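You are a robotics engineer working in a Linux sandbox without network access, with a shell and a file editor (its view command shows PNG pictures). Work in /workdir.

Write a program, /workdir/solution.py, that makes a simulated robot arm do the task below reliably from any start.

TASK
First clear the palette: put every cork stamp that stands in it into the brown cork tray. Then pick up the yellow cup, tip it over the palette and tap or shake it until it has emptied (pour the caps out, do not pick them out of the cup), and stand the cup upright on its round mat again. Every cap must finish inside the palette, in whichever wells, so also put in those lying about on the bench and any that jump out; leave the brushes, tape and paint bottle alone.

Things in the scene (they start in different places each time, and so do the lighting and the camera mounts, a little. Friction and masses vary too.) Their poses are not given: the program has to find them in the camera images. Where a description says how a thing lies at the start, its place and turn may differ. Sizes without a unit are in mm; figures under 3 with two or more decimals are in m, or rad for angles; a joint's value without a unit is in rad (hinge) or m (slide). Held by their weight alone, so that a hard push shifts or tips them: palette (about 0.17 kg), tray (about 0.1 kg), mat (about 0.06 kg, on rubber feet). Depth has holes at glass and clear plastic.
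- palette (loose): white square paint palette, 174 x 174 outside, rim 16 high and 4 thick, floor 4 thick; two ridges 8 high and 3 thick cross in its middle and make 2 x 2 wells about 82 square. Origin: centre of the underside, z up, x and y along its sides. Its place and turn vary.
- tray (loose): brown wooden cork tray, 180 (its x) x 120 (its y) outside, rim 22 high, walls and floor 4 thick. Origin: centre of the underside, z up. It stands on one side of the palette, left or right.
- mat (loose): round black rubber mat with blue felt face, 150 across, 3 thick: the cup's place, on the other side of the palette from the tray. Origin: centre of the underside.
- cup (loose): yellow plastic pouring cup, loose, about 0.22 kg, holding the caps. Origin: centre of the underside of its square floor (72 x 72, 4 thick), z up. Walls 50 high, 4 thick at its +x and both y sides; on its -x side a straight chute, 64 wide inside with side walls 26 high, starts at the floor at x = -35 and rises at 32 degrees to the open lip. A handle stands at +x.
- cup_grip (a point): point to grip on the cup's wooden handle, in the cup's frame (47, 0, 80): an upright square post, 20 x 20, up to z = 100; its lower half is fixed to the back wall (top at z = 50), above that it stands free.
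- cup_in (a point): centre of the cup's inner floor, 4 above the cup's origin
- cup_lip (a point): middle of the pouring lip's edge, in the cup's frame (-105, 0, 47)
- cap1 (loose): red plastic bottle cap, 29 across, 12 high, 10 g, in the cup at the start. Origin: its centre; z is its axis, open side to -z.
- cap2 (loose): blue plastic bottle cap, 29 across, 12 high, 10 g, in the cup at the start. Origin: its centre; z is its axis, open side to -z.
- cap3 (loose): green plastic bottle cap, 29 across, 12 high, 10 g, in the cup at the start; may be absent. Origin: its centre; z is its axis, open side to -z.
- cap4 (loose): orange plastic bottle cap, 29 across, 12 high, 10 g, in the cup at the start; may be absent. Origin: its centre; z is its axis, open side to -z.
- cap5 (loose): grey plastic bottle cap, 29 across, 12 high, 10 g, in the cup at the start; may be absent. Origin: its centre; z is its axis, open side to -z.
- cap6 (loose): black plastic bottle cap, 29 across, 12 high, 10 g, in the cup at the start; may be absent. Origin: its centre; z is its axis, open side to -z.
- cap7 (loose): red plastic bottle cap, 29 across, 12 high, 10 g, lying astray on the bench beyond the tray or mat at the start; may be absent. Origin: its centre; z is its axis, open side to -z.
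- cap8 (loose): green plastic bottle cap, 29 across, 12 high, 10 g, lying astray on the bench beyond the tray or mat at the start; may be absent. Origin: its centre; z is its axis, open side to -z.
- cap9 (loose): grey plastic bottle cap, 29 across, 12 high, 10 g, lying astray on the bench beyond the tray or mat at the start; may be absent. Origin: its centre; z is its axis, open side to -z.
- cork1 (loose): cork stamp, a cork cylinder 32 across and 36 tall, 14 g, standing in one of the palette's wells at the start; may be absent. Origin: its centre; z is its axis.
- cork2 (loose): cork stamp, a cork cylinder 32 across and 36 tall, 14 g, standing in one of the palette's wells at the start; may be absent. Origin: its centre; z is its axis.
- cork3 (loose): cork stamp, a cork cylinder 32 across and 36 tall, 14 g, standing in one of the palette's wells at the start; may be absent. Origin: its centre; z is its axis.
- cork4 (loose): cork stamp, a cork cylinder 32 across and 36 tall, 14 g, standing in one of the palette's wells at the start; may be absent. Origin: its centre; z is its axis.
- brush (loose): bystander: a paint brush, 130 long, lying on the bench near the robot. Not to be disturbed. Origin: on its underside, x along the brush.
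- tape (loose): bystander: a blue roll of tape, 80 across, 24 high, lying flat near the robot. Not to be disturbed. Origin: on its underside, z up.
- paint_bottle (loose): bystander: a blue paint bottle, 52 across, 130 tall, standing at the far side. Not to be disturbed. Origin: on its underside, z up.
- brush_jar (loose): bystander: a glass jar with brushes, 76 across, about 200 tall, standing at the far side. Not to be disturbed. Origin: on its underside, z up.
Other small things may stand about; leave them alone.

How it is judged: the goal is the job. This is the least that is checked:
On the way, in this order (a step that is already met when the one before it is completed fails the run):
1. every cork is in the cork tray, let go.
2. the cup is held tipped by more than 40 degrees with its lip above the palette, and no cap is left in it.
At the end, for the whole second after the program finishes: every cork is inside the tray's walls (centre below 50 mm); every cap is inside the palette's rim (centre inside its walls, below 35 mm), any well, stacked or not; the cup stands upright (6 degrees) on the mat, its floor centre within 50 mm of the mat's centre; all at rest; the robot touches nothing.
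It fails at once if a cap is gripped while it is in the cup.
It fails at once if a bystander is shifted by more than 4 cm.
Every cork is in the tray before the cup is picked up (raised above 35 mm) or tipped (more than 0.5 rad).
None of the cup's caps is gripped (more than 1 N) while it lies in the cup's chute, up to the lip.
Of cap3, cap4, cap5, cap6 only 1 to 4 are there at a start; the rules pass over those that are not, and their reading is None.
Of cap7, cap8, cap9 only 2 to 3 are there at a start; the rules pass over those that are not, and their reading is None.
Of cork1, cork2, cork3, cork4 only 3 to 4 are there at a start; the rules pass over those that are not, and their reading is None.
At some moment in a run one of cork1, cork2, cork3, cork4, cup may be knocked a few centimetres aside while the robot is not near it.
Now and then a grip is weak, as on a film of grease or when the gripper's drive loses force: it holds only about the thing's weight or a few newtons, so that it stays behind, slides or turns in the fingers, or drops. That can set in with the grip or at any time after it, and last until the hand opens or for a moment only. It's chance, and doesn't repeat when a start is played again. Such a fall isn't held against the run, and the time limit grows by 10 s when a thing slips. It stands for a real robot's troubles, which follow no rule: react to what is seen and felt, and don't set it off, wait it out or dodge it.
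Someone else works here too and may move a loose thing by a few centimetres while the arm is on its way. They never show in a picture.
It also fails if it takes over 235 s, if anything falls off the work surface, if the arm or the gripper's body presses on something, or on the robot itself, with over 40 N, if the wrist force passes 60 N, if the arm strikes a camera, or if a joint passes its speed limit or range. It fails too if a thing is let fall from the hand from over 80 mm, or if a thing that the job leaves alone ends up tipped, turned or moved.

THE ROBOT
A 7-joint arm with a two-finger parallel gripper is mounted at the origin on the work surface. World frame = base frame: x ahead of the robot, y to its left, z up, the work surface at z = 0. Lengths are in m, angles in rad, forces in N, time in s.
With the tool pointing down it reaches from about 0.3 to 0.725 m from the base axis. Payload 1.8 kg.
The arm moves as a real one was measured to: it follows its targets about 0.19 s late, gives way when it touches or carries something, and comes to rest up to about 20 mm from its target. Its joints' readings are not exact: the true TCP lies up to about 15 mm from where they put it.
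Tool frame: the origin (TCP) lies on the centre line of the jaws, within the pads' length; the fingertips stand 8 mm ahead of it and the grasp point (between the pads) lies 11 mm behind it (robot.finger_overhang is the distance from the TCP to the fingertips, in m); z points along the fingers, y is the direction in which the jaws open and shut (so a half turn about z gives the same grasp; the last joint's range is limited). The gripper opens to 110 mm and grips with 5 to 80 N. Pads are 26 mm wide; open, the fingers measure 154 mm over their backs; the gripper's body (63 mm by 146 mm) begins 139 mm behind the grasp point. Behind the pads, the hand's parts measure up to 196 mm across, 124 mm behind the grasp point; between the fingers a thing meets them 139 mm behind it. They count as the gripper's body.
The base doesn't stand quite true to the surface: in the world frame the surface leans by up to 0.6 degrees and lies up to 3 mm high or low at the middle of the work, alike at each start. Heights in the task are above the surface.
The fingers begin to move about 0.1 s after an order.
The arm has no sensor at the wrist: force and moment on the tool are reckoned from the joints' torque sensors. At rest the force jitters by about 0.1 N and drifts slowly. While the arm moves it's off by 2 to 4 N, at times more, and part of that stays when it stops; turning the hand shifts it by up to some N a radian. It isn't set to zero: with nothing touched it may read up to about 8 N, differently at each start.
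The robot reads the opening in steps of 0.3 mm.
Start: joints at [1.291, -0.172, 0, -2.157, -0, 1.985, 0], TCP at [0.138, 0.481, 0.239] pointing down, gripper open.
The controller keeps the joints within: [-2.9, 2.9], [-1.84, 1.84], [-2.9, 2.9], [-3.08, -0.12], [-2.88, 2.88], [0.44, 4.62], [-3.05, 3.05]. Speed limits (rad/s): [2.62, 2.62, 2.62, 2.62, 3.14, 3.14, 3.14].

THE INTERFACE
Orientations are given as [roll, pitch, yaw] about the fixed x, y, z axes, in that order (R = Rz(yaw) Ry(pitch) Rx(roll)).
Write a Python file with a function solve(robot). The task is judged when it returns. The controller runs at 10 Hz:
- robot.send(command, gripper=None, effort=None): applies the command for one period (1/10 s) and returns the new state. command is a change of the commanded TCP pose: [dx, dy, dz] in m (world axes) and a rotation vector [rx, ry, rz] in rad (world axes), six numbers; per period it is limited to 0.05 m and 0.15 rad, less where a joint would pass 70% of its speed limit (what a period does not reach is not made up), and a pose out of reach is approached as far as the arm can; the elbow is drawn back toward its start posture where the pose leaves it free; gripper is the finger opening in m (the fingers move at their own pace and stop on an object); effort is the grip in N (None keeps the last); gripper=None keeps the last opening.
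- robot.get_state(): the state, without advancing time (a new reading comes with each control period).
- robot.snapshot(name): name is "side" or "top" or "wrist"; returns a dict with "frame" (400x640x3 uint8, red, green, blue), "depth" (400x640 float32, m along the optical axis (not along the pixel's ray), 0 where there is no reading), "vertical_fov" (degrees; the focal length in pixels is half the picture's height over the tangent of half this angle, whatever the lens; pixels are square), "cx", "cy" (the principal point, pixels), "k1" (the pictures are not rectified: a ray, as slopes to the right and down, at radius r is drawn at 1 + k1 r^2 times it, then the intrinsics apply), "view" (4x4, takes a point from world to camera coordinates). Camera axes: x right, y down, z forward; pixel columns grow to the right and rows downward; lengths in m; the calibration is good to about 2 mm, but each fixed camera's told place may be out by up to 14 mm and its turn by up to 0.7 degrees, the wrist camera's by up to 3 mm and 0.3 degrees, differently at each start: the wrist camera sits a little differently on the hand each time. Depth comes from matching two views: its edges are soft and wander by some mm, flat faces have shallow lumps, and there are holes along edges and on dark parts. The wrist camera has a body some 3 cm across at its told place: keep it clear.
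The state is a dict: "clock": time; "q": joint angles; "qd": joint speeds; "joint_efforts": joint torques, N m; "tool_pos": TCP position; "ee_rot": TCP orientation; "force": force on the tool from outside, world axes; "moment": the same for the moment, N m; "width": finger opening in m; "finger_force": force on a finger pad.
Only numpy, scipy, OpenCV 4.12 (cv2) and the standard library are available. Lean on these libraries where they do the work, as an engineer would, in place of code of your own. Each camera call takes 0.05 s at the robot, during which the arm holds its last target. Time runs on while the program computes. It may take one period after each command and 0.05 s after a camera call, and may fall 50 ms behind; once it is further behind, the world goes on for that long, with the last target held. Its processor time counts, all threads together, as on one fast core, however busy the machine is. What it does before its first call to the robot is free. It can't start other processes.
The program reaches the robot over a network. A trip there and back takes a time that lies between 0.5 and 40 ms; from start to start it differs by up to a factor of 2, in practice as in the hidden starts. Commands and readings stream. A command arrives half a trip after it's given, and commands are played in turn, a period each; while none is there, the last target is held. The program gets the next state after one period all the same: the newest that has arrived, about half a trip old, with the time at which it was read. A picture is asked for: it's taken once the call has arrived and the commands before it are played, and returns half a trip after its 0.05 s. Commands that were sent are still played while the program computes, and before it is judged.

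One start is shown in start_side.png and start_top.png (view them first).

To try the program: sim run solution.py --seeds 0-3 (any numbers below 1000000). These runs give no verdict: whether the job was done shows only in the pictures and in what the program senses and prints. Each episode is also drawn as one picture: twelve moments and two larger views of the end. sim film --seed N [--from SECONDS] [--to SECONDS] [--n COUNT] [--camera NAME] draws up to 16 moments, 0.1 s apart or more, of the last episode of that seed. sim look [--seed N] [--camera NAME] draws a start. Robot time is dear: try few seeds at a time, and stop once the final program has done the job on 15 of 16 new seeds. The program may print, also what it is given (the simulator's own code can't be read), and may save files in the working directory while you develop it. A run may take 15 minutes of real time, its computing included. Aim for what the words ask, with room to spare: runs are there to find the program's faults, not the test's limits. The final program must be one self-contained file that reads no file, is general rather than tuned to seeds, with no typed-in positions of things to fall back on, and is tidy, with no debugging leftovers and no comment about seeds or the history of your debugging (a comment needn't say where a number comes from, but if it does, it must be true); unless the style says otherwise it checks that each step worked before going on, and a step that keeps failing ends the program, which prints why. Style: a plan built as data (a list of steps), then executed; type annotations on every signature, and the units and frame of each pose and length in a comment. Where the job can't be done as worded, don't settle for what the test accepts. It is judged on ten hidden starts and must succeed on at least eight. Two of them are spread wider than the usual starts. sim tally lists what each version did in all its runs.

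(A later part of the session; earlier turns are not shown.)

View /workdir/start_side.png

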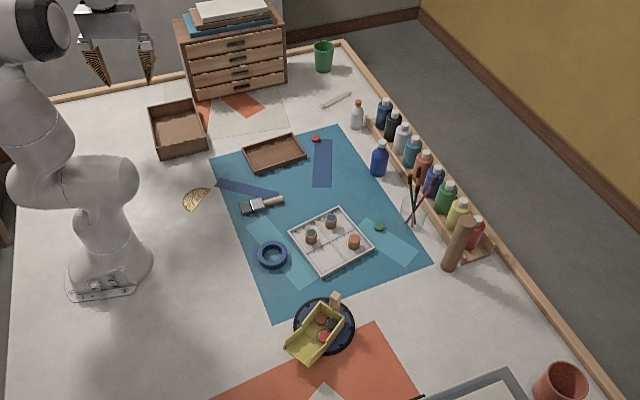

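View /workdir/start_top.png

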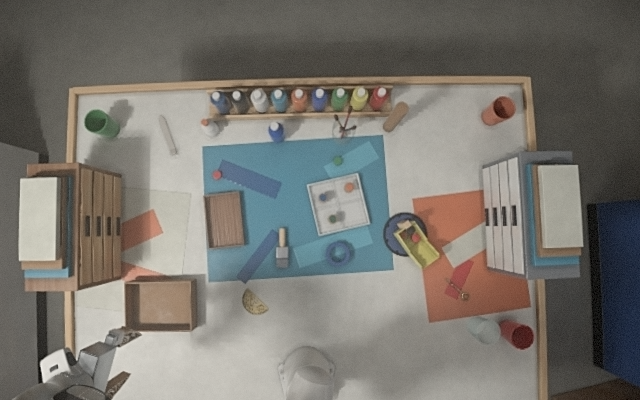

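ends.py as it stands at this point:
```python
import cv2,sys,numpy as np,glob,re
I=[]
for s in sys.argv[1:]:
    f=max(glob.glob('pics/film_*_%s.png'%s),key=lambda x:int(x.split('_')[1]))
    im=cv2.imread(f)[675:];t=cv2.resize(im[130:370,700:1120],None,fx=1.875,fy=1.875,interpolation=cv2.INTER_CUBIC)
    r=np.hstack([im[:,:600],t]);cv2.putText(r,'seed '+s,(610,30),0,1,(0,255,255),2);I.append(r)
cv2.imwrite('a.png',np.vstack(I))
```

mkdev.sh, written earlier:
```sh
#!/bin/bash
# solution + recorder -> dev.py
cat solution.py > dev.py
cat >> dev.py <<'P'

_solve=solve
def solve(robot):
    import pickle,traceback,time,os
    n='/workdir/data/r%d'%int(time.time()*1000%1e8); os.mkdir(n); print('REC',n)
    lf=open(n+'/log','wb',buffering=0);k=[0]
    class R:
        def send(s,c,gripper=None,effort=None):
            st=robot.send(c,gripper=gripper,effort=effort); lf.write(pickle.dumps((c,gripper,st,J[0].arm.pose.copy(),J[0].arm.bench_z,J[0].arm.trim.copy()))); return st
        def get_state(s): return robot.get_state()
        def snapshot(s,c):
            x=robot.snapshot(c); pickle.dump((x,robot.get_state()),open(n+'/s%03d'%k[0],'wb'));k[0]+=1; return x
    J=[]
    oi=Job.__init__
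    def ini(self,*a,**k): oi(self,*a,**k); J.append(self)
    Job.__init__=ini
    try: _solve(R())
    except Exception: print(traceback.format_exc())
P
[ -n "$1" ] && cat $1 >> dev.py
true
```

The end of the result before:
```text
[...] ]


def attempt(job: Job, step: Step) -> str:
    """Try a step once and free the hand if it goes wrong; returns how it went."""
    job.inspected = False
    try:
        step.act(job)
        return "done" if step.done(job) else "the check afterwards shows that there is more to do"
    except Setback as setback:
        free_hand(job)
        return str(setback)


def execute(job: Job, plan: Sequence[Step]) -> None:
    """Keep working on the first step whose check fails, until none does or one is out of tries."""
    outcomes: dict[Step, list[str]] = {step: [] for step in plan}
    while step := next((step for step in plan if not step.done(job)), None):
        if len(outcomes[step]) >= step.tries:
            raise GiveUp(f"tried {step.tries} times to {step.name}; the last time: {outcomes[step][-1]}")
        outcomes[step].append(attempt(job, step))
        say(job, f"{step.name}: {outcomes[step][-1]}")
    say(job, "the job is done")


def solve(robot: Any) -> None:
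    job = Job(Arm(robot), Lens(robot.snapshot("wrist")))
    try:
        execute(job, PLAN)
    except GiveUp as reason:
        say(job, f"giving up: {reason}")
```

```bash
cd /workdir && cat mkdev.sh; cat lib.py; cat f_d1.py; ls data | tail -5; sed -n 440,525p solution.py
```

```text
#!/bin/bash
# solution + recorder -> dev.py
cat solution.py > dev.py
cat >> dev.py <<'P'

_solve=solve
def solve(robot):
    import pickle,traceback,time,os
    n='/workdir/data/r%d'%int(time.time()*1000%1e8); os.mkdir(n); print('REC',n)
    lf=open(n+'/log','wb',buffering=0);k=[0]
    class R:
        def send(s,c,gripper=None,effort=None):
            st=robot.send(c,gripper=gripper,effort=effort); lf.write(pickle.dumps((c,gripper,st,J[0].arm.pose.copy(),J[0].arm.bench_z,J[0].arm.trim.copy()))); return st
        def get_state(s): return robot.get_state()
        def snapshot(s,c):
            x=robot.snapshot(c); pickle.dump((x,robot.get_state()),open(n+'/s%03d'%k[0],'wb'));k[0]+=1; return x
    J=[]
    oi=Job.__init__
    def ini(self,*a,**k): oi(self,*a,**k); J.append(self)
    Job.__init__=ini
    try: _solve(R())
    except Exception: print(traceback.format_exc())
P
[ -n "$1" ] && cat $1 >> dev.py
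true
import pickle,cv2,numpy as np
from scipy.spatial.transform import Rotation as Ro
np.set_printoptions(precision=4,suppress=True,linewidth=170)
def cam(s):
    D=s['depth'];h,w=D.shape; f=200/np.tan(np.radians(s['vertical_fov']/2))
    u,v=np.meshgrid(np.arange(w),np.arange(h)); x=(u-s['cx'])/f;y=(v-s['cy'])/f
    a,b=x,y
    for _ in range(8): g=1+s['k1']*(a*a+b*b); a,b=x/g,y/g
    return np.stack([a*D,b*D,D],-1)
def world(s):
    T=np.linalg.inv(s['view']); return cam(s)@T[:3,:3].T+T[:3,3]
def plane(W,D):
    P=W[(D>0)&(abs(W[...,2])<.04)]
    A=np.c_[P[:,:2]-[.5,0],np.ones(len(P))]; m=np.ones(len(P),bool)
    for t in (.015,.008,.004,.003,.003):
        c=np.linalg.lstsq(A[m],P[m,2],rcond=None)[0]; r=P[:,2]-A@c; m=abs(r)<t
    return c,r[m].std()
def tool(s):
    T=np.eye(4);T[:3,:3]=Ro.from_euler('xyz',s['ee_rot']).as_matrix();T[:3,3]=s['tool_pos'];return T
def load(n): return pickle.load(open('data/r%s.pkl'%n,'rb'))
def views(d):
    import solution as S
    L=S.Lens(d['shots'][0][0])
    def get(i):
        s,st=d['shots'][i]; return S.View(s,L,tool(st),st['width'])
    return get
def at(d,t): return int(np.argmin([abs(st['clock']-t) for s,st in d['shots']]))
def sheet(d,idx,out='a.png',depth=True,top=.04):
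    g=views(d);ims=[]
    for i in idx:
        s,st=d['shots'][i];im=s['frame'][...,::-1].copy();cv2.putText(im,'%d t=%.1f'%(i,st['clock']),(5,20),0,.6,(0,255,255),2);ims.append(im)
        if depth:
            v=g(i);z=cv2.applyColorMap(np.clip((v.points[...,2]+.004)/top*255,0,255).astype('u1'),cv2.COLORMAP_TURBO);z[~v.valid]=0;ims.append(z)
    n=2 if depth else 3
    while len(ims)%n: ims.append(ims[0]*0)
    cv2.imwrite(out,np.vstack([np.hstack(ims[i:i+n]) for i in range(0,len(ims),n)]))
def trace(d,a,b,k=1):
    for c,g,st,p,bz,tr in d['log'][::k]:
        if a<=st['clock']<=b: print('%.1f'%st['clock'],p[[0,1,2,3,5]].round(3),'err',((st['tool_pos']-[0,0,bz]-p[:3])*1e3).round(1),'trim',(tr[:3]*1e3).round(0),'F',st['force'].round(1),'w %.4f ff %.1f'%(st['width'],st['finger_force']))
def load(n):
    import glob
    n='data/r%s'%n;f=open(n+'/log','rb');L=[]
    try:
        while 1:L.append(pickle.load(f))
    except EOFError: pass
    return {'log':L,'shots':[pickle.load(open(x,'rb')) for x in sorted(glob.glob(n+'/s*'))]}

_st=Arm.step; _n=[0]
def _s(self,pose,adapt=True):
    if _n[0]==0 and self.effort==60 and self.opening==0 and abs(pose[3])>0.95:
        _n[0]=1; print('INJECT',self.state['clock'])
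        for i in range(4): self.state=self.robot.send([0]*6,gripper=.07,effort=60)
    _st(self,pose,adapt)
Arm.step=_s
r22115961
r22353859
r22353860
r22353872
r22354023
        if ahead.any():
            pixels = cv2.projectPoints(points[ahead], np.zeros(3), np.zeros(3), self.matrix, self.distortion)[0]
            values[ahead] = ndimage.map_coordinates(picture, pixels[:, 0].T[::-1], order=0)
        return values


class View:
    """One wrist picture as coloured points and as a height map, both in the bench frame."""

    def __init__(self, shot: dict[str, Any], lens: Lens, world_tool: Frame, width: float) -> None:
        self.lens = lens
        self.depth = cv2.medianBlur(shot["depth"], 3)
        camera = np.linalg.inv(shot["view"])
        seen = lens.rays * self.depth[..., None]
        self.hsv = cv2.cvtColor(shot["frame"], cv2.COLOR_RGB2HSV)
        in_tool = cv2.transform(seen, (np.linalg.inv(world_tool) @ camera)[:3])
        self.unblocked = ~self._hand_mask(in_tool, width)
        self.valid = (self.depth > 0) & self.unblocked

        self.level, self.bench_z = self._fit_bench(apply(camera, seen[::6, ::6][self.valid[::6, ::6]]),
                                                   world_tool[:3, 3])
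        self.tool = make_frame(world_tool[:3, 3] - [0.0, 0.0, self.bench_z],
                               self.level * Rotation.from_matrix(world_tool[:3, :3]))
        self.camera = self.tool @ np.linalg.inv(world_tool) @ camera
        self.points = cv2.transform(seen, self.camera[:3])
        self.valid &= cv2.morphologyEx(self.depth, cv2.MORPH_GRADIENT, np.ones((3, 3))) < 0.03
        self.height, self.known = self._top_down(self.points[..., 2])
        self._fill_open_caps()

    def _hand_mask(self, in_tool: Array, width: float) -> Array:
        """Pixels that show the hand or its grip, given their points (m, tool frame) and the opening (m)."""
        x, y, z = np.moveaxis(in_tool, -1, 0)
        fingers = (np.abs(x) < 0.025) & (np.abs(y) < width / 2 + 0.012 + 0.4 * (TIP - z)) & (z < TIP + 0.008)
        hand = (fingers | (z < -0.11) & (np.abs(x) < 0.06) & (np.abs(y) < 0.12)) & (self.depth > 0)
        return cv2.dilate(hand.astype(np.uint8), np.ones((11, 11))) > 0

    @staticmethod
    def _fit_bench(points: Array, tcp: Array) -> tuple[Rotation, float]:
        """The turn that levels the work surface, and its world z (m) under the TCP; all in the world frame."""
        points = points[np.abs(points[:, 2]) < 0.035]
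        if len(points) < 200:
            raise Setback("the wrist camera does not see the bench")
        basis = np.c_[points[:, :2] - tcp[:2], np.ones(len(points))]
        residual = points[:, 2] - np.median(points[:, 2])
        for below, above in ((0.02, 0.012), (0.01, 0.005), (0.006, 0.003), (0.004, 0.002), (0.002, 0.002)):
            inliers = (residual > -below) & (residual < above)
            plane = np.linalg.lstsq(basis[inliers], points[inliers, 2], rcond=None)[0]
            residual = points[:, 2] - basis @ plane
        return Rotation.from_rotvec([-plane[1], plane[0], 0.0]), float(plane[2])

    def _top_down(self, values: Array) -> tuple[Array, Array]:
        """Largest per-pixel value in each cell of the height map, and which cells were seen."""
        cells = np.rint((self.points[self.valid][:, :2] - GRID_ORIGIN) / CELL).astype(int)
        inside = np.all((cells >= 0) & (cells < GRID_SHAPE), axis=1)
        grid = np.full(GRID_SHAPE, -1.0, np.float32)
        np.maximum.at(grid.reshape(-1), cells[inside] @ [GRID_SHAPE[1], 1], values[self.valid][inside])
        grid = np.where(grid > -1, grid, cv2.morphologyEx(grid, cv2.MORPH_CLOSE, np.ones((3, 3))))
        return np.where(grid > -1, grid, 0.0).astype(np.float32), grid > -1

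    def _fill_open_caps(self) -> None:
        """Depth shows a cap lying open side up only as a faint ring; draw it in at its full height."""
        rows, columns = CELL * (np.indices((23, 23)) - 11)      # m, bench x and y from a ring's centre
        radius, sector = np.hypot(rows, columns), np.arctan2(rows, columns) // (np.pi / 4) % 8

        def mean_over(values: Array, shape: Array) -> Array:
            return cv2.filter2D(values.astype(np.float32), -1, shape / shape.sum())

        # Heights (m): floor is the bench z inside the ring, sectors its wall above that, lowest first.
        wall = np.abs(radius - 0.013) < 0.0025
        floor = mean_over(self.height, radius < 0.007)
        sectors = np.sort([mean_over(self.height, wall & (sector == k)) for k in range(8)], axis=0) - floor
        bare = mean_over(self.known & (self.height < floor + 0.001), np.abs(radius - 0.02) < 0.002)
        ring = ((sectors[0] > 0.0008) & (sectors[1] > 0.0017) & (sectors[3] > 0.0026) & (sectors[7] < 0.0115)
                & (floor > 0.0003) & (floor < 0.008) & (bare > 0.3)
                & (mean_over(self.known, radius < 0.015) > 0.9))
        strength = np.where(ring, sectors[:4].mean(axis=0), 0.0)
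        for row, column in np.argwhere(ring & (strength == cv2.dilate(strength, disc(0.02)))):
            cap = np.linalg.norm(GRID_XY - GRID_XY[row, column], axis=-1) < CAP_RADIUS
            self.height[cap] = np.maximum(self.height[cap], floor[row, column] + CAP_HEIGHT - 0.002)
            self.known[cap] = True

    def sees(self, piece: Piece) -> bool:
        """Whether a piece and a margin round it are within the picture and clear of the hand."""
        outline = [[*(piece.xy + 0.023 * direction(angle)), z]
                   for angle in np.arange(12) * np.pi / 6 for z in (0.0, piece.top)]
        return bool(self.lens.sample(self.unblocked.view(np.uint8), unapply(self.camera, np.array(outline))).all())
```

```bash
cd /workdir && cat > f_survey.py <<'E'

PLAN[:]=PLAN[:1]
_nc=note_caps
def note_caps(job):
    _nc(job); print('found',[(c.xy.round(3).tolist(),round(c.top,4)) for c in job.view.find_caps(job.dishes[PALETTE],job.dishes[TRAY])]); print('  list',[c.xy.round(3).tolist() for c in job.caps])
E
./mkdev.sh f_survey.py && sim run dev.py --seeds 106 2>&1 | tail -20; sim run dev.py --seeds 101 2>&1 | tail -20
```

```text
seed 106: ran (8.22 s, 1.45 s of it while the program computed)
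  peaks (forces smoothed over 0.04 s; joint_speed as a share of its limit): {'wrist_N': 1.91, 'joint_speed': 0.2}
  printed:
    REC /workdir/data/r23029519
    found [([0.661, 0.194], 0.0113)]
      list [[0.661, 0.194]]
    found [([0.623, -0.366], 0.0121), ([0.637, -0.267], 0.0119), ([0.653, 0.189], 0.0116)]
      list [[0.623, -0.366], [0.637, -0.267], [0.653, 0.189]]
    found [([0.614, -0.365], 0.0116), ([0.653, 0.021], 0.0144), ([0.629, -0.266], 0.0115), ([0.644, 0.191], 0.0112)]
      list [[0.614, -0.365], [0.629, -0.266], [0.644, 0.191]]
    [  6.2 s] survey the bench: done
    [  6.2 s] the job is done
seed 106 drawn, picture: /workdir/pics/film_34_106.png
1 run
seed 101: ran (8.22 s, 1.48 s of it while the program computed)
  peaks (forces smoothed over 0.04 s; joint_speed as a share of its limit): {'wrist_N': 1.9, 'joint_speed': 0.2}
  printed:
    REC /workdir/data/r23041521
    found [([0.614, 0.138], 0.0114), ([0.586, -0.239], 0.0114)]
      list [[0.614, 0.138], [0.586, -0.239]]
    found [([0.605, 0.13], 0.0118), ([0.577, -0.245], 0.0115), ([0.693, -0.22], 0.012)]
      list [[0.605, 0.13], [0.577, -0.245], [0.693, -0.22]]
    found [([0.683, -0.219], 0.0118), ([0.567, -0.245], 0.0117), ([0.596, 0.133], 0.0115)]
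      list [[0.683, -0.219], [0.567, -0.245], [0.596, 0.133]]
    [  6.2 s] survey the bench: done
    [  6.2 s] the job is done
seed 101 drawn, picture: /workdir/pics/film_35_101.png
1 run
```

```bash
cd /workdir && cat > m.py <<'E'
import glob,numpy as np,lib,solution as S,pickle
tot={True:[0,0],False:[0,0]}
for n in sorted(glob.glob('data/r*')):
    if n.endswith('.pkl'): continue
    try: d=lib.load(n[6:])
    except Exception as e: continue
    if len(d['shots'])<4: continue
    g=lib.views(d)
    try: V=[g(i) for i in range(1,4)]
    except Exception: continue
    D={}
    for v in V:
        for x in filter(None,(v.find_dish(S.PALETTE),v.find_dish(S.TRAY))): D[x.shape]=max(x,D.get(x.shape,x),key=lambda s:s.score)
    if len(D)<2: continue
    P,T=D[S.PALETTE],D[S.TRAY]
    F=[[c for c in v.find_caps(P,T) if P.beyond(c.xy)>0.02 and S.reachable(c)] for v in V]
    allc=[]
    for f in F:
        allc+=[c for c in f if all(S.distance(c.xy,o.xy)>.035 for o in allc)]
    for c in allc:
        for i,(v,f) in enumerate(zip(V,F)):
            if v.sees(c):
                hit=any(S.distance(c.xy,o.xy)<.035 for o in f); tot[True][0]+=1
                if not hit:
                    tot[True][1]+=1; m=np.linalg.norm(S.GRID_XY-c.xy,axis=-1)<.015
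                    print(n,'view',i,c.xy.round(3),'range %.2f'%S.distance(v.camera[:2,3],c.xy),'known %.2f'%v.known[m].mean(),'h %.4f'%v.height[m].max())
print(tot)
E
python3 m.py
```

```text
{True: [121, 0], False: [0, 0]}
```

```bash
cd /workdir && md5sum solution.py && sim run solution.py --seeds 108-111 2>&1 | tail -120 && python3 ends.py 108 109 110 111
```

```text
27371f68ca2a3b33316de2aaa4a80991  solution.py
seed 108: ran (144.97 s, 10.02 s of it while the program computed)
  peaks (forces smoothed over 0.04 s; joint_speed as a share of its limit): {'wrist_N': 5.66, 'joint_speed': 0.49}; upsets: ['tray was moved 27 mm at 5.7 s', 'cork3 knocked at 45.1 s']
  printed:
    [  6.2 s] survey the bench: done
    [ 17.2 s] put a cork in the tray
    [ 28.7 s] put a cork in the tray
    [ 39.8 s] put a cork in the tray
    [ 51.5 s] put a cork in the tray
    [ 55.1 s] put the corks in the tray: done
    [ 63.0 s] pour the caps into the palette: the grip on the cup went weak
    [ 82.9 s] pour the caps into the palette: done
    [ 90.0 s] stand the cup on its mat: done
    [101.8 s] put a cap in the palette
    [110.8 s] put the stray caps in the palette: the cap slipped from the fingers on the way
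    [121.1 s] inspect the bench: done
    [133.2 s] put a cap in the palette
    [133.2 s] put the stray caps in the palette: done
    [143.3 s] inspect the bench: done
    [143.3 s] the job is done
seed 109: ran (127.72 s, 8.01 s of it while the program computed)
  peaks (forces smoothed over 0.04 s; joint_speed as a share of its limit): {'wrist_N': 5.37, 'joint_speed': 0.42}
  printed:
    [  6.2 s] survey the bench: done
    [ 17.5 s] put a cork in the tray
    [ 28.2 s] put a cork in the tray
    [ 38.7 s] put a cork in the tray
    [ 50.6 s] put a cork in the tray
    [ 53.5 s] put the corks in the tray: done
    [ 75.4 s] pour the caps into the palette: done
    [ 82.6 s] stand the cup on its mat: done
    [ 93.5 s] put a cap in the palette
    [105.7 s] put a cap in the palette
    [116.3 s] put a cap in the palette
    [116.3 s] put the stray caps in the palette: done
    [126.1 s] inspect the bench: done
    [126.1 s] the job is done
seed 110: ran (130.51 s, 8.72 s of it while the program computed)
  peaks (forces smoothed over 0.04 s; joint_speed as a share of its limit): {'wrist_N': 4.66, 'joint_speed': 0.48}; upsets: ['cork3 knocked at 44.2 s']
  printed:
    [  6.2 s] survey the bench: done
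    [ 17.0 s] put a cork in the tray
    [ 27.2 s] put a cork in the tray
    [ 33.4 s] put the corks in the tray: the grip on the cork went weak
    [ 43.2 s] put a cork in the tray
    [ 54.0 s] put a cork in the tray
    [ 57.7 s] put the corks in the tray: done
    [ 79.2 s] pour the caps into the palette: done
    [ 86.2 s] stand the cup on its mat: done
    [ 97.2 s] put a cap in the palette
    [107.8 s] put a cap in the palette
    [118.8 s] put a cap in the palette
    [118.8 s] put the stray caps in the palette: done
    [128.9 s] inspect the bench: done
    [128.9 s] the job is done
seed 111: ran (130.51 s, 9.8 s of it while the program computed)
  peaks (forces smoothed over 0.04 s; joint_speed as a share of its limit): {'wrist_N': 4.91, 'joint_speed': 0.47}; upsets: ['cork1 knocked at 15.2 s']
  printed:
    [  8.2 s] survey the bench: done
    [ 19.8 s] put a cork in the tray
    [ 23.0 s] put the corks in the tray: the cork is no longer where it was seen
    [ 38.2 s] put a cork in the tray
    [ 49.5 s] put a cork in the tray
    [ 53.3 s] put the corks in the tray: done
    [ 73.2 s] pour the caps into the palette: done
    [ 79.8 s] stand the cup on its mat: done
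    [ 91.0 s] put a cap in the palette
    [ 91.0 s] put the stray caps in the palette: done
    [101.0 s] inspect the bench: done
    [109.2 s] put the stray caps in the palette: the grip on the cap went weak
    [118.8 s] put a cap in the palette
    [118.8 s] put the stray caps in the palette: done
    [128.9 s] inspect the bench: done
    [128.9 s] the job is done
seed 108 drawn, picture: /workdir/pics/film_39_108.png
seed 109 drawn, picture: /workdir/pics/film_39_109.png
seed 110 drawn, picture: /workdir/pics/film_39_110.png
seed 111 drawn, picture: /workdir/pics/film_39_111.png
4 run
```

View /workdir/a.png

```bash
cd /workdir && sim film --seed 108 --from 105 --to 111 --n 16 --camera side
```

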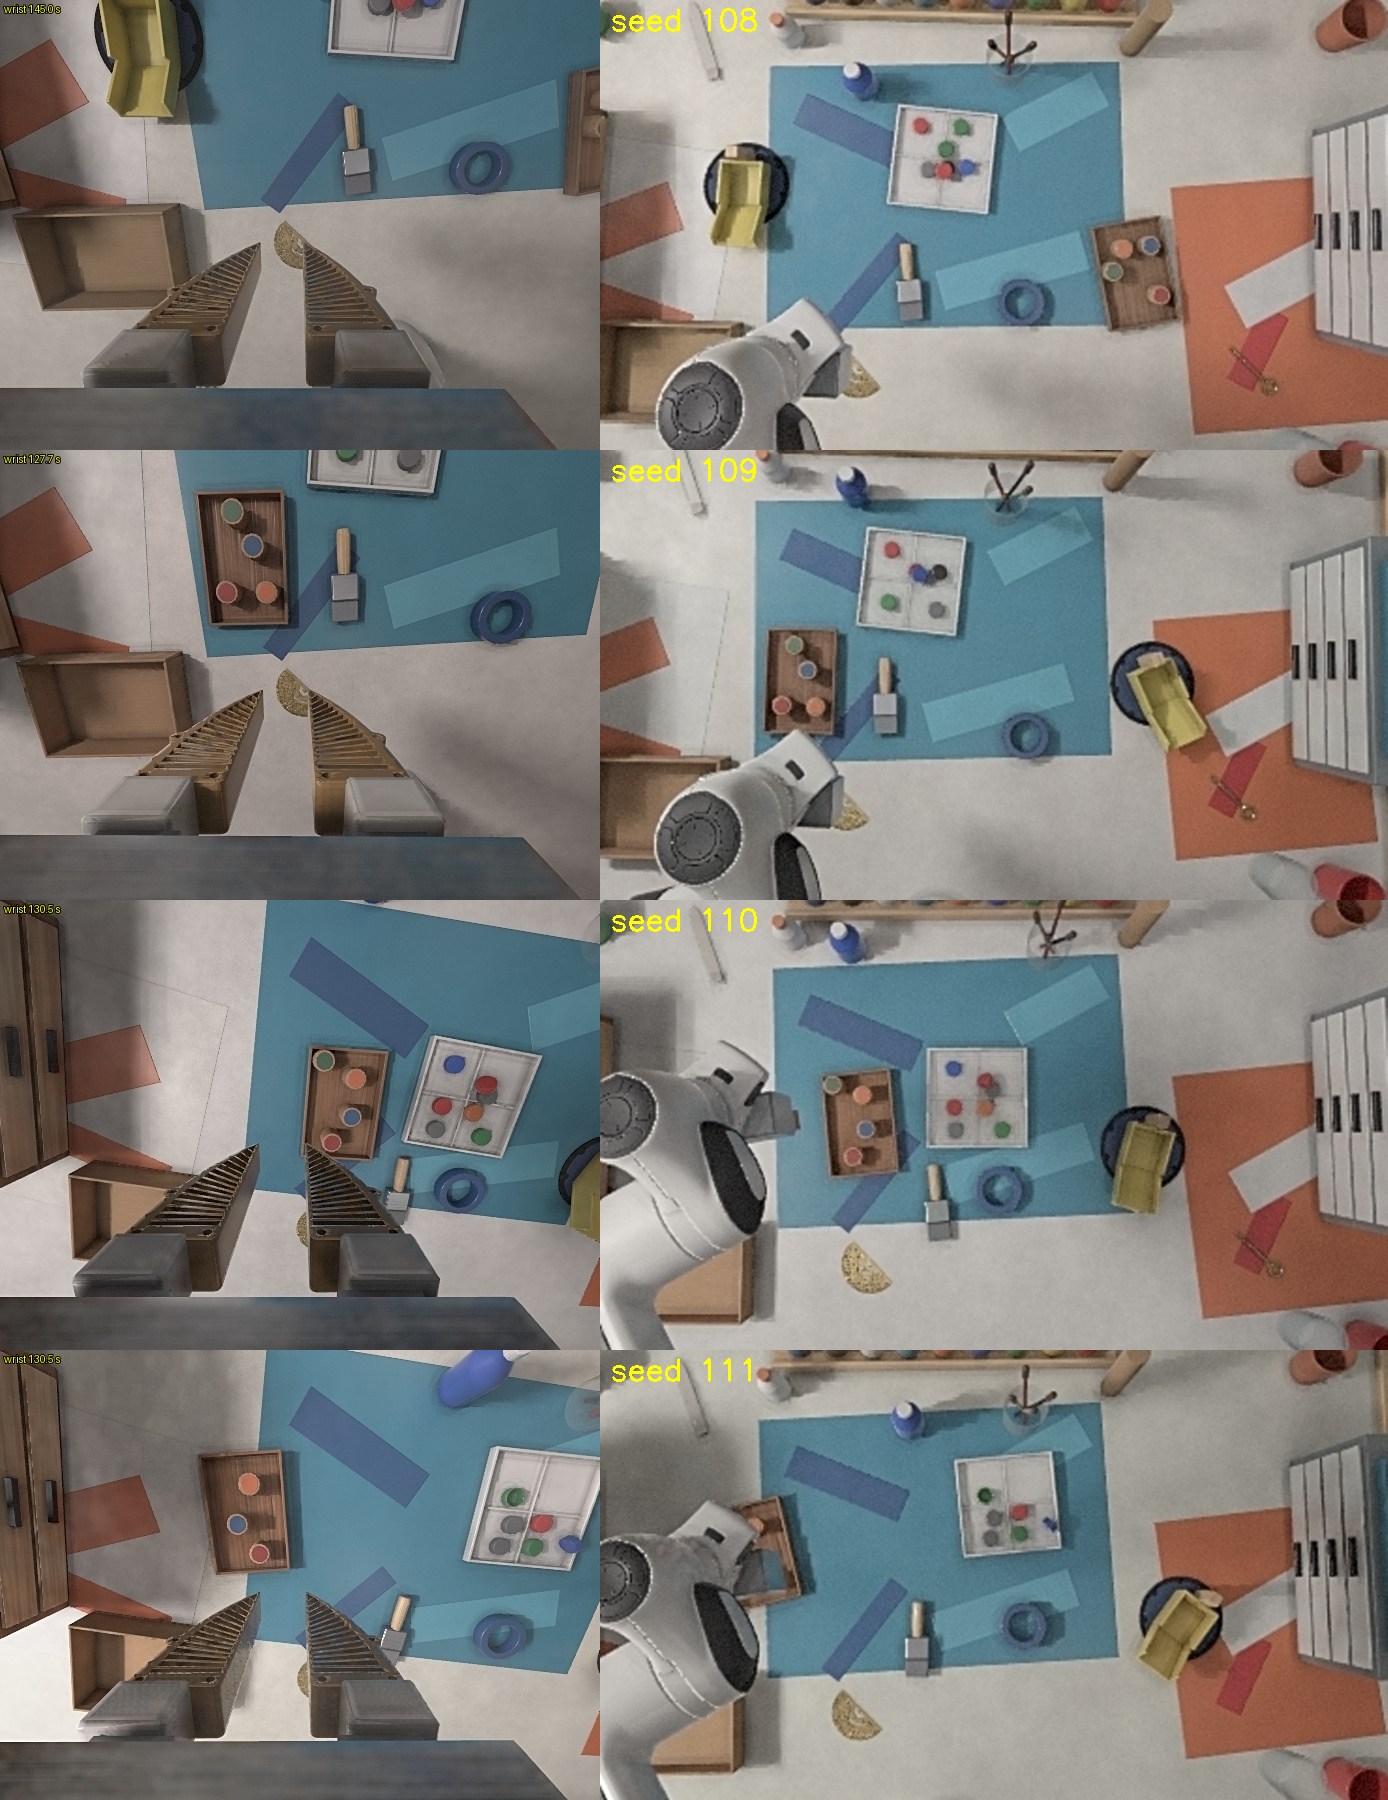

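```text
picture: /workdir/pics/part_5_108.png
```

View /workdir/pics/part_5_108.png

```bash
cd /workdir && md5sum solution.py && sim run solution.py --seeds 112-115 2>&1 | tail -120 && python3 ends.py 112 113 114 115
```

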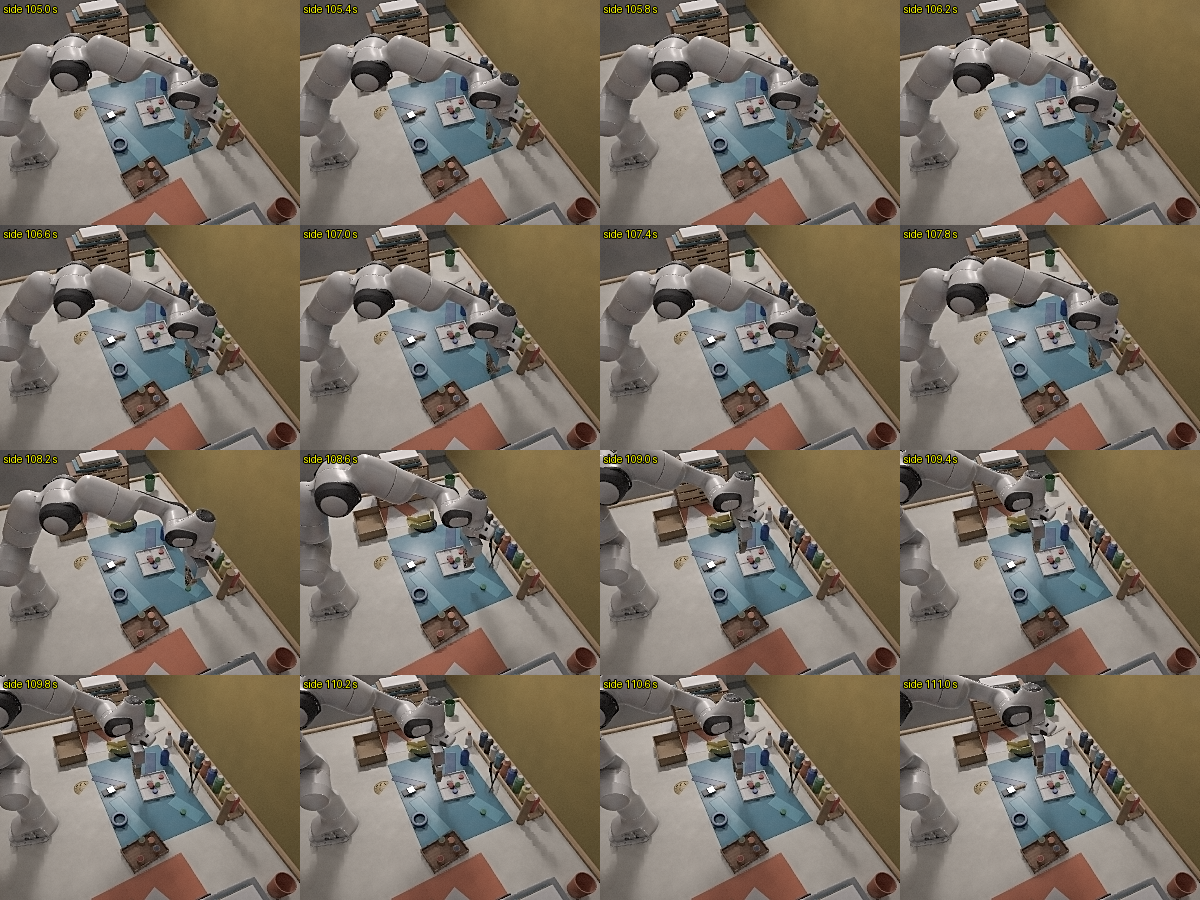

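```text
27371f68ca2a3b33316de2aaa4a80991  solution.py
seed 112: ran (106.47 s, 7.25 s of it while the program computed)
  peaks (forces smoothed over 0.04 s; joint_speed as a share of its limit): {'wrist_N': 5.01, 'joint_speed': 0.63}; upsets: ['cork1 knocked at 45.0 s']
  printed:
    [  6.2 s] survey the bench: done
    [ 18.3 s] put a cork in the tray
    [ 28.6 s] put a cork in the tray
    [ 39.4 s] put a cork in the tray
    [ 42.5 s] put the corks in the tray: done
    [ 65.2 s] pour the caps into the palette: done
    [ 72.7 s] stand the cup on its mat: done
    [ 84.0 s] put a cap in the palette
    [ 94.8 s] put a cap in the palette
    [ 94.8 s] put the stray caps in the palette: done
    [104.9 s] inspect the bench: done
    [104.9 s] the job is done
seed 113: ran (141.83 s, 8.88 s of it while the program computed)
  peaks (forces smoothed over 0.04 s; joint_speed as a share of its limit): {'wrist_N': 5.89, 'joint_speed': 0.38}
  printed:
    [  6.2 s] survey the bench: done
    [ 17.2 s] put a cork in the tray
    [ 28.3 s] put a cork in the tray
    [ 39.5 s] put a cork in the tray
    [ 52.2 s] put a cork in the tray
    [ 55.5 s] put the corks in the tray: done
    [ 77.9 s] pour the caps into the palette: done
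    [ 84.5 s] stand the cup on its mat: done
    [ 95.8 s] put a cap in the palette
    [102.7 s] put the stray caps in the palette: the grip on the cap went weak
    [113.0 s] put a cap in the palette
    [119.7 s] put the stray caps in the palette: the grip on the cap went weak
    [130.0 s] put a cap in the palette
    [130.0 s] put the stray caps in the palette: done
    [140.2 s] inspect the bench: done
    [140.2 s] the job is done
seed 114: ran (105.69 s, 6.97 s of it while the program computed)
  peaks (forces smoothed over 0.04 s; joint_speed as a share of its limit): {'wrist_N': 6.85, 'joint_speed': 0.44}; upsets: ['cork1 knocked at 7.5 s']
  printed:
    [  6.2 s] survey the bench: done
    [ 17.4 s] put a cork in the tray
    [ 29.8 s] put a cork in the tray
    [ 40.8 s] put a cork in the tray
    [ 44.0 s] put the corks in the tray: done
    [ 64.6 s] pour the caps into the palette: done
    [ 71.3 s] stand the cup on its mat: done
    [ 81.8 s] put a cap in the palette
    [ 94.0 s] put a cap in the palette
    [ 94.0 s] put the stray caps in the palette: done
    [104.1 s] inspect the bench: done
    [104.1 s] the job is done
seed 115: ran (121.07 s, 7.41 s of it while the program computed)
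  peaks (forces smoothed over 0.04 s; joint_speed as a share of its limit): {'wrist_N': 6.28, 'joint_speed': 0.58}; upsets: ['cork1 knocked at 38.6 s']
  printed:
    [  6.3 s] survey the bench: done
    [ 16.6 s] put a cork in the tray
    [ 27.0 s] put a cork in the tray
    [ 37.6 s] put a cork in the tray
    [ 48.1 s] put a cork in the tray
    [ 51.1 s] put the corks in the tray: done
    [ 74.5 s] pour the caps into the palette: done
    [ 82.2 s] stand the cup on its mat: done
    [ 97.1 s] put a cap in the palette
    [109.5 s] put a cap in the palette
    [109.5 s] put the stray caps in the palette: done
    [119.4 s] inspect the bench: done
    [119.4 s] the job is done
seed 112 drawn, picture: /workdir/pics/film_43_112.png
seed 113 drawn, picture: /workdir/pics/film_43_113.png
seed 114 drawn, picture: /workdir/pics/film_43_114.png
seed 115 drawn, picture: /workdir/pics/film_43_115.png
4 run
```

View /workdir/a.png

```bash
cd /workdir && sim tally | tail -70; python3 - <<'E'
import ast,re
s=open('solution.py').read();t=ast.parse(s)
names=[]
for n in ast.walk(t):
    if isinstance(n,ast.FunctionDef):
        names.append(n.name)
        if n.returns is None or any(a.annotation is None and a.arg!='self' for a in n.args.args+n.args.kwonlyargs+([n.args.vararg] if n.args.vararg else [])): print('untyped',n.name)
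    if isinstance(n,(ast.Import,ast.ImportFrom)): names+=[a.asname or a.name for a in n.names]
for n in t.body:
    if isinstance(n,ast.Assign): names+=[x.id for x in ast.walk(n.targets[0]) if isinstance(x,ast.Name)]
print('used once:',[n for n in set(names) if len(re.findall(r'\b'+n+r'\b',s))<2])
print('longest line',max(map(len,s.splitlines())), 'lines',len(s.splitlines()))
print(re.findall(r'(?i).*(?:seed|debug|todo|open\(|pickle).*',s))
E
```

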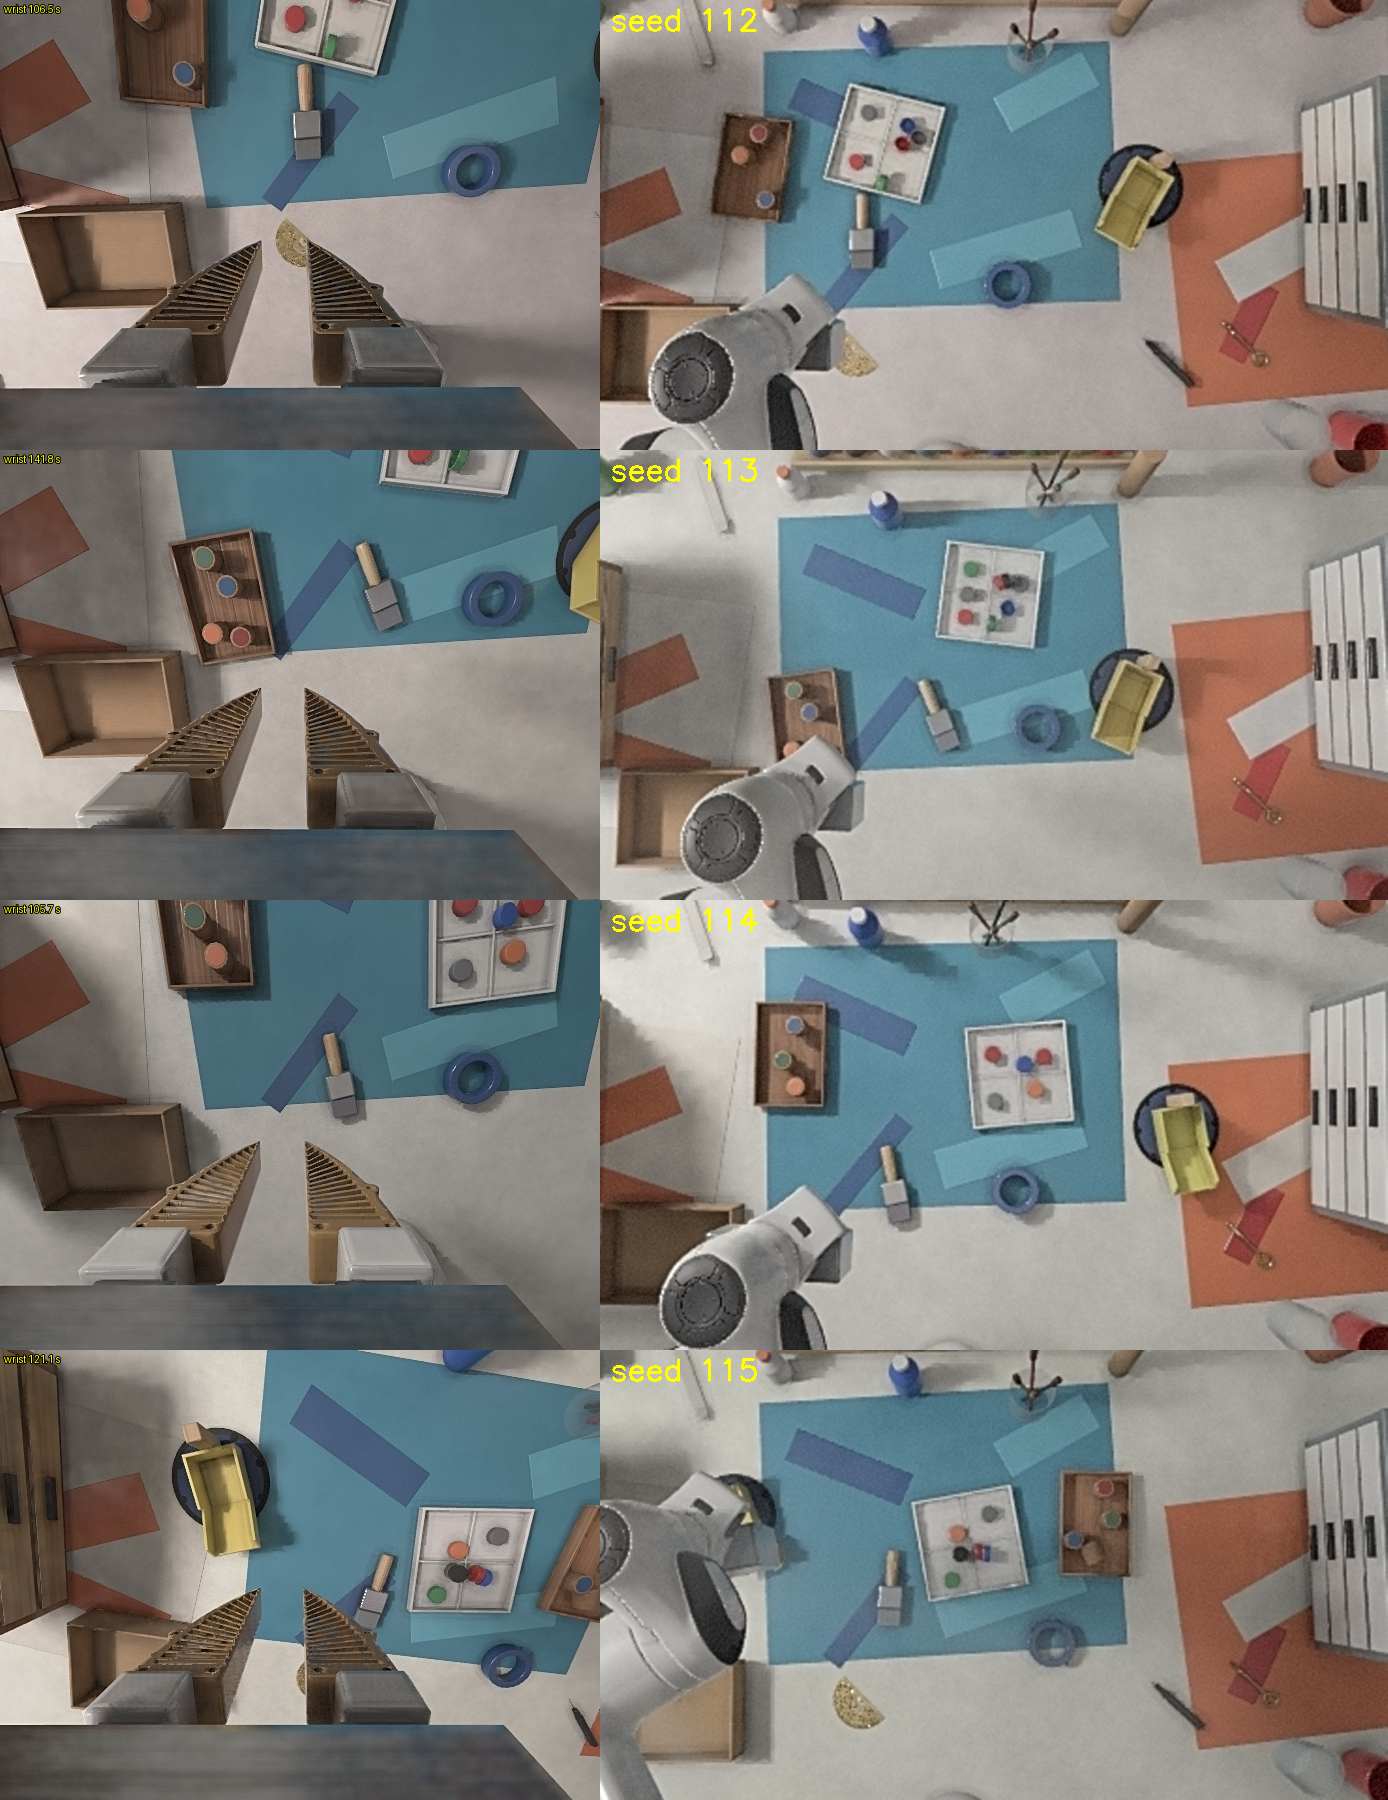

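```text
versions 1-3: 5 runs
version 4, dev.py: 3 runs, on seeds 1-3; peak wrist force 28 N, highest fall 29 mm, largest shift of a thing to be left alone 161 mm
version 5, dev.py: 3 runs, on seeds 2-4; peak wrist force 7 N, highest fall 9 mm, largest shift of a thing to be left alone 0 mm
version 6, dev.py: 4 runs, on seeds 2,4-6; peak wrist force 9 N, highest fall 8 mm, largest shift of a thing to be left alone 0 mm
version 7, dev_weak.py: 1 runs, on seeds 9; peak wrist force 2 N, highest fall 0 mm, largest shift of a thing to be left alone 0 mm
version 8, dev_spill.py: 1 runs, on seeds 7; peak wrist force 7 N, highest fall 18 mm, largest shift of a thing to be left alone 0 mm
version 9, dev_d1.py: 1 runs, on seeds 8; peak wrist force 6 N, highest fall 24 mm, largest shift of a thing to be left alone 0 mm
version 10, dev_spill.py: 1 runs, on seeds 7; peak wrist force 5 N, highest fall 14 mm, largest shift of a thing to be left alone 0 mm
version 11, dev_side.py: 1 runs, on seeds 10; peak wrist force 6 N, highest fall 23 mm, largest shift of a thing to be left alone 8 mm
version 12, dev_weak.py: 1 runs, on seeds 9; peak wrist force 5 N, highest fall 10 mm, largest shift of a thing to be left alone 0 mm
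version 13, dev.py: 4 runs, on seeds 11-14; peak wrist force 5 N, highest fall 8 mm, largest shift of a thing to be left alone 0 mm
version 14, solution.py as it stands: 16 runs, on seeds 100-115; peak wrist force 7 N, highest fall 45 mm, largest shift of a thing to be left alone 0 mm
version 15, dev.py: 2 runs, on seeds 101,106; peak wrist force 2 N, highest fall 0 mm, largest shift of a thing to be left alone 0 mm
used once: ['annotations', 'solve']
longest line 115 lines 1465
[]
```

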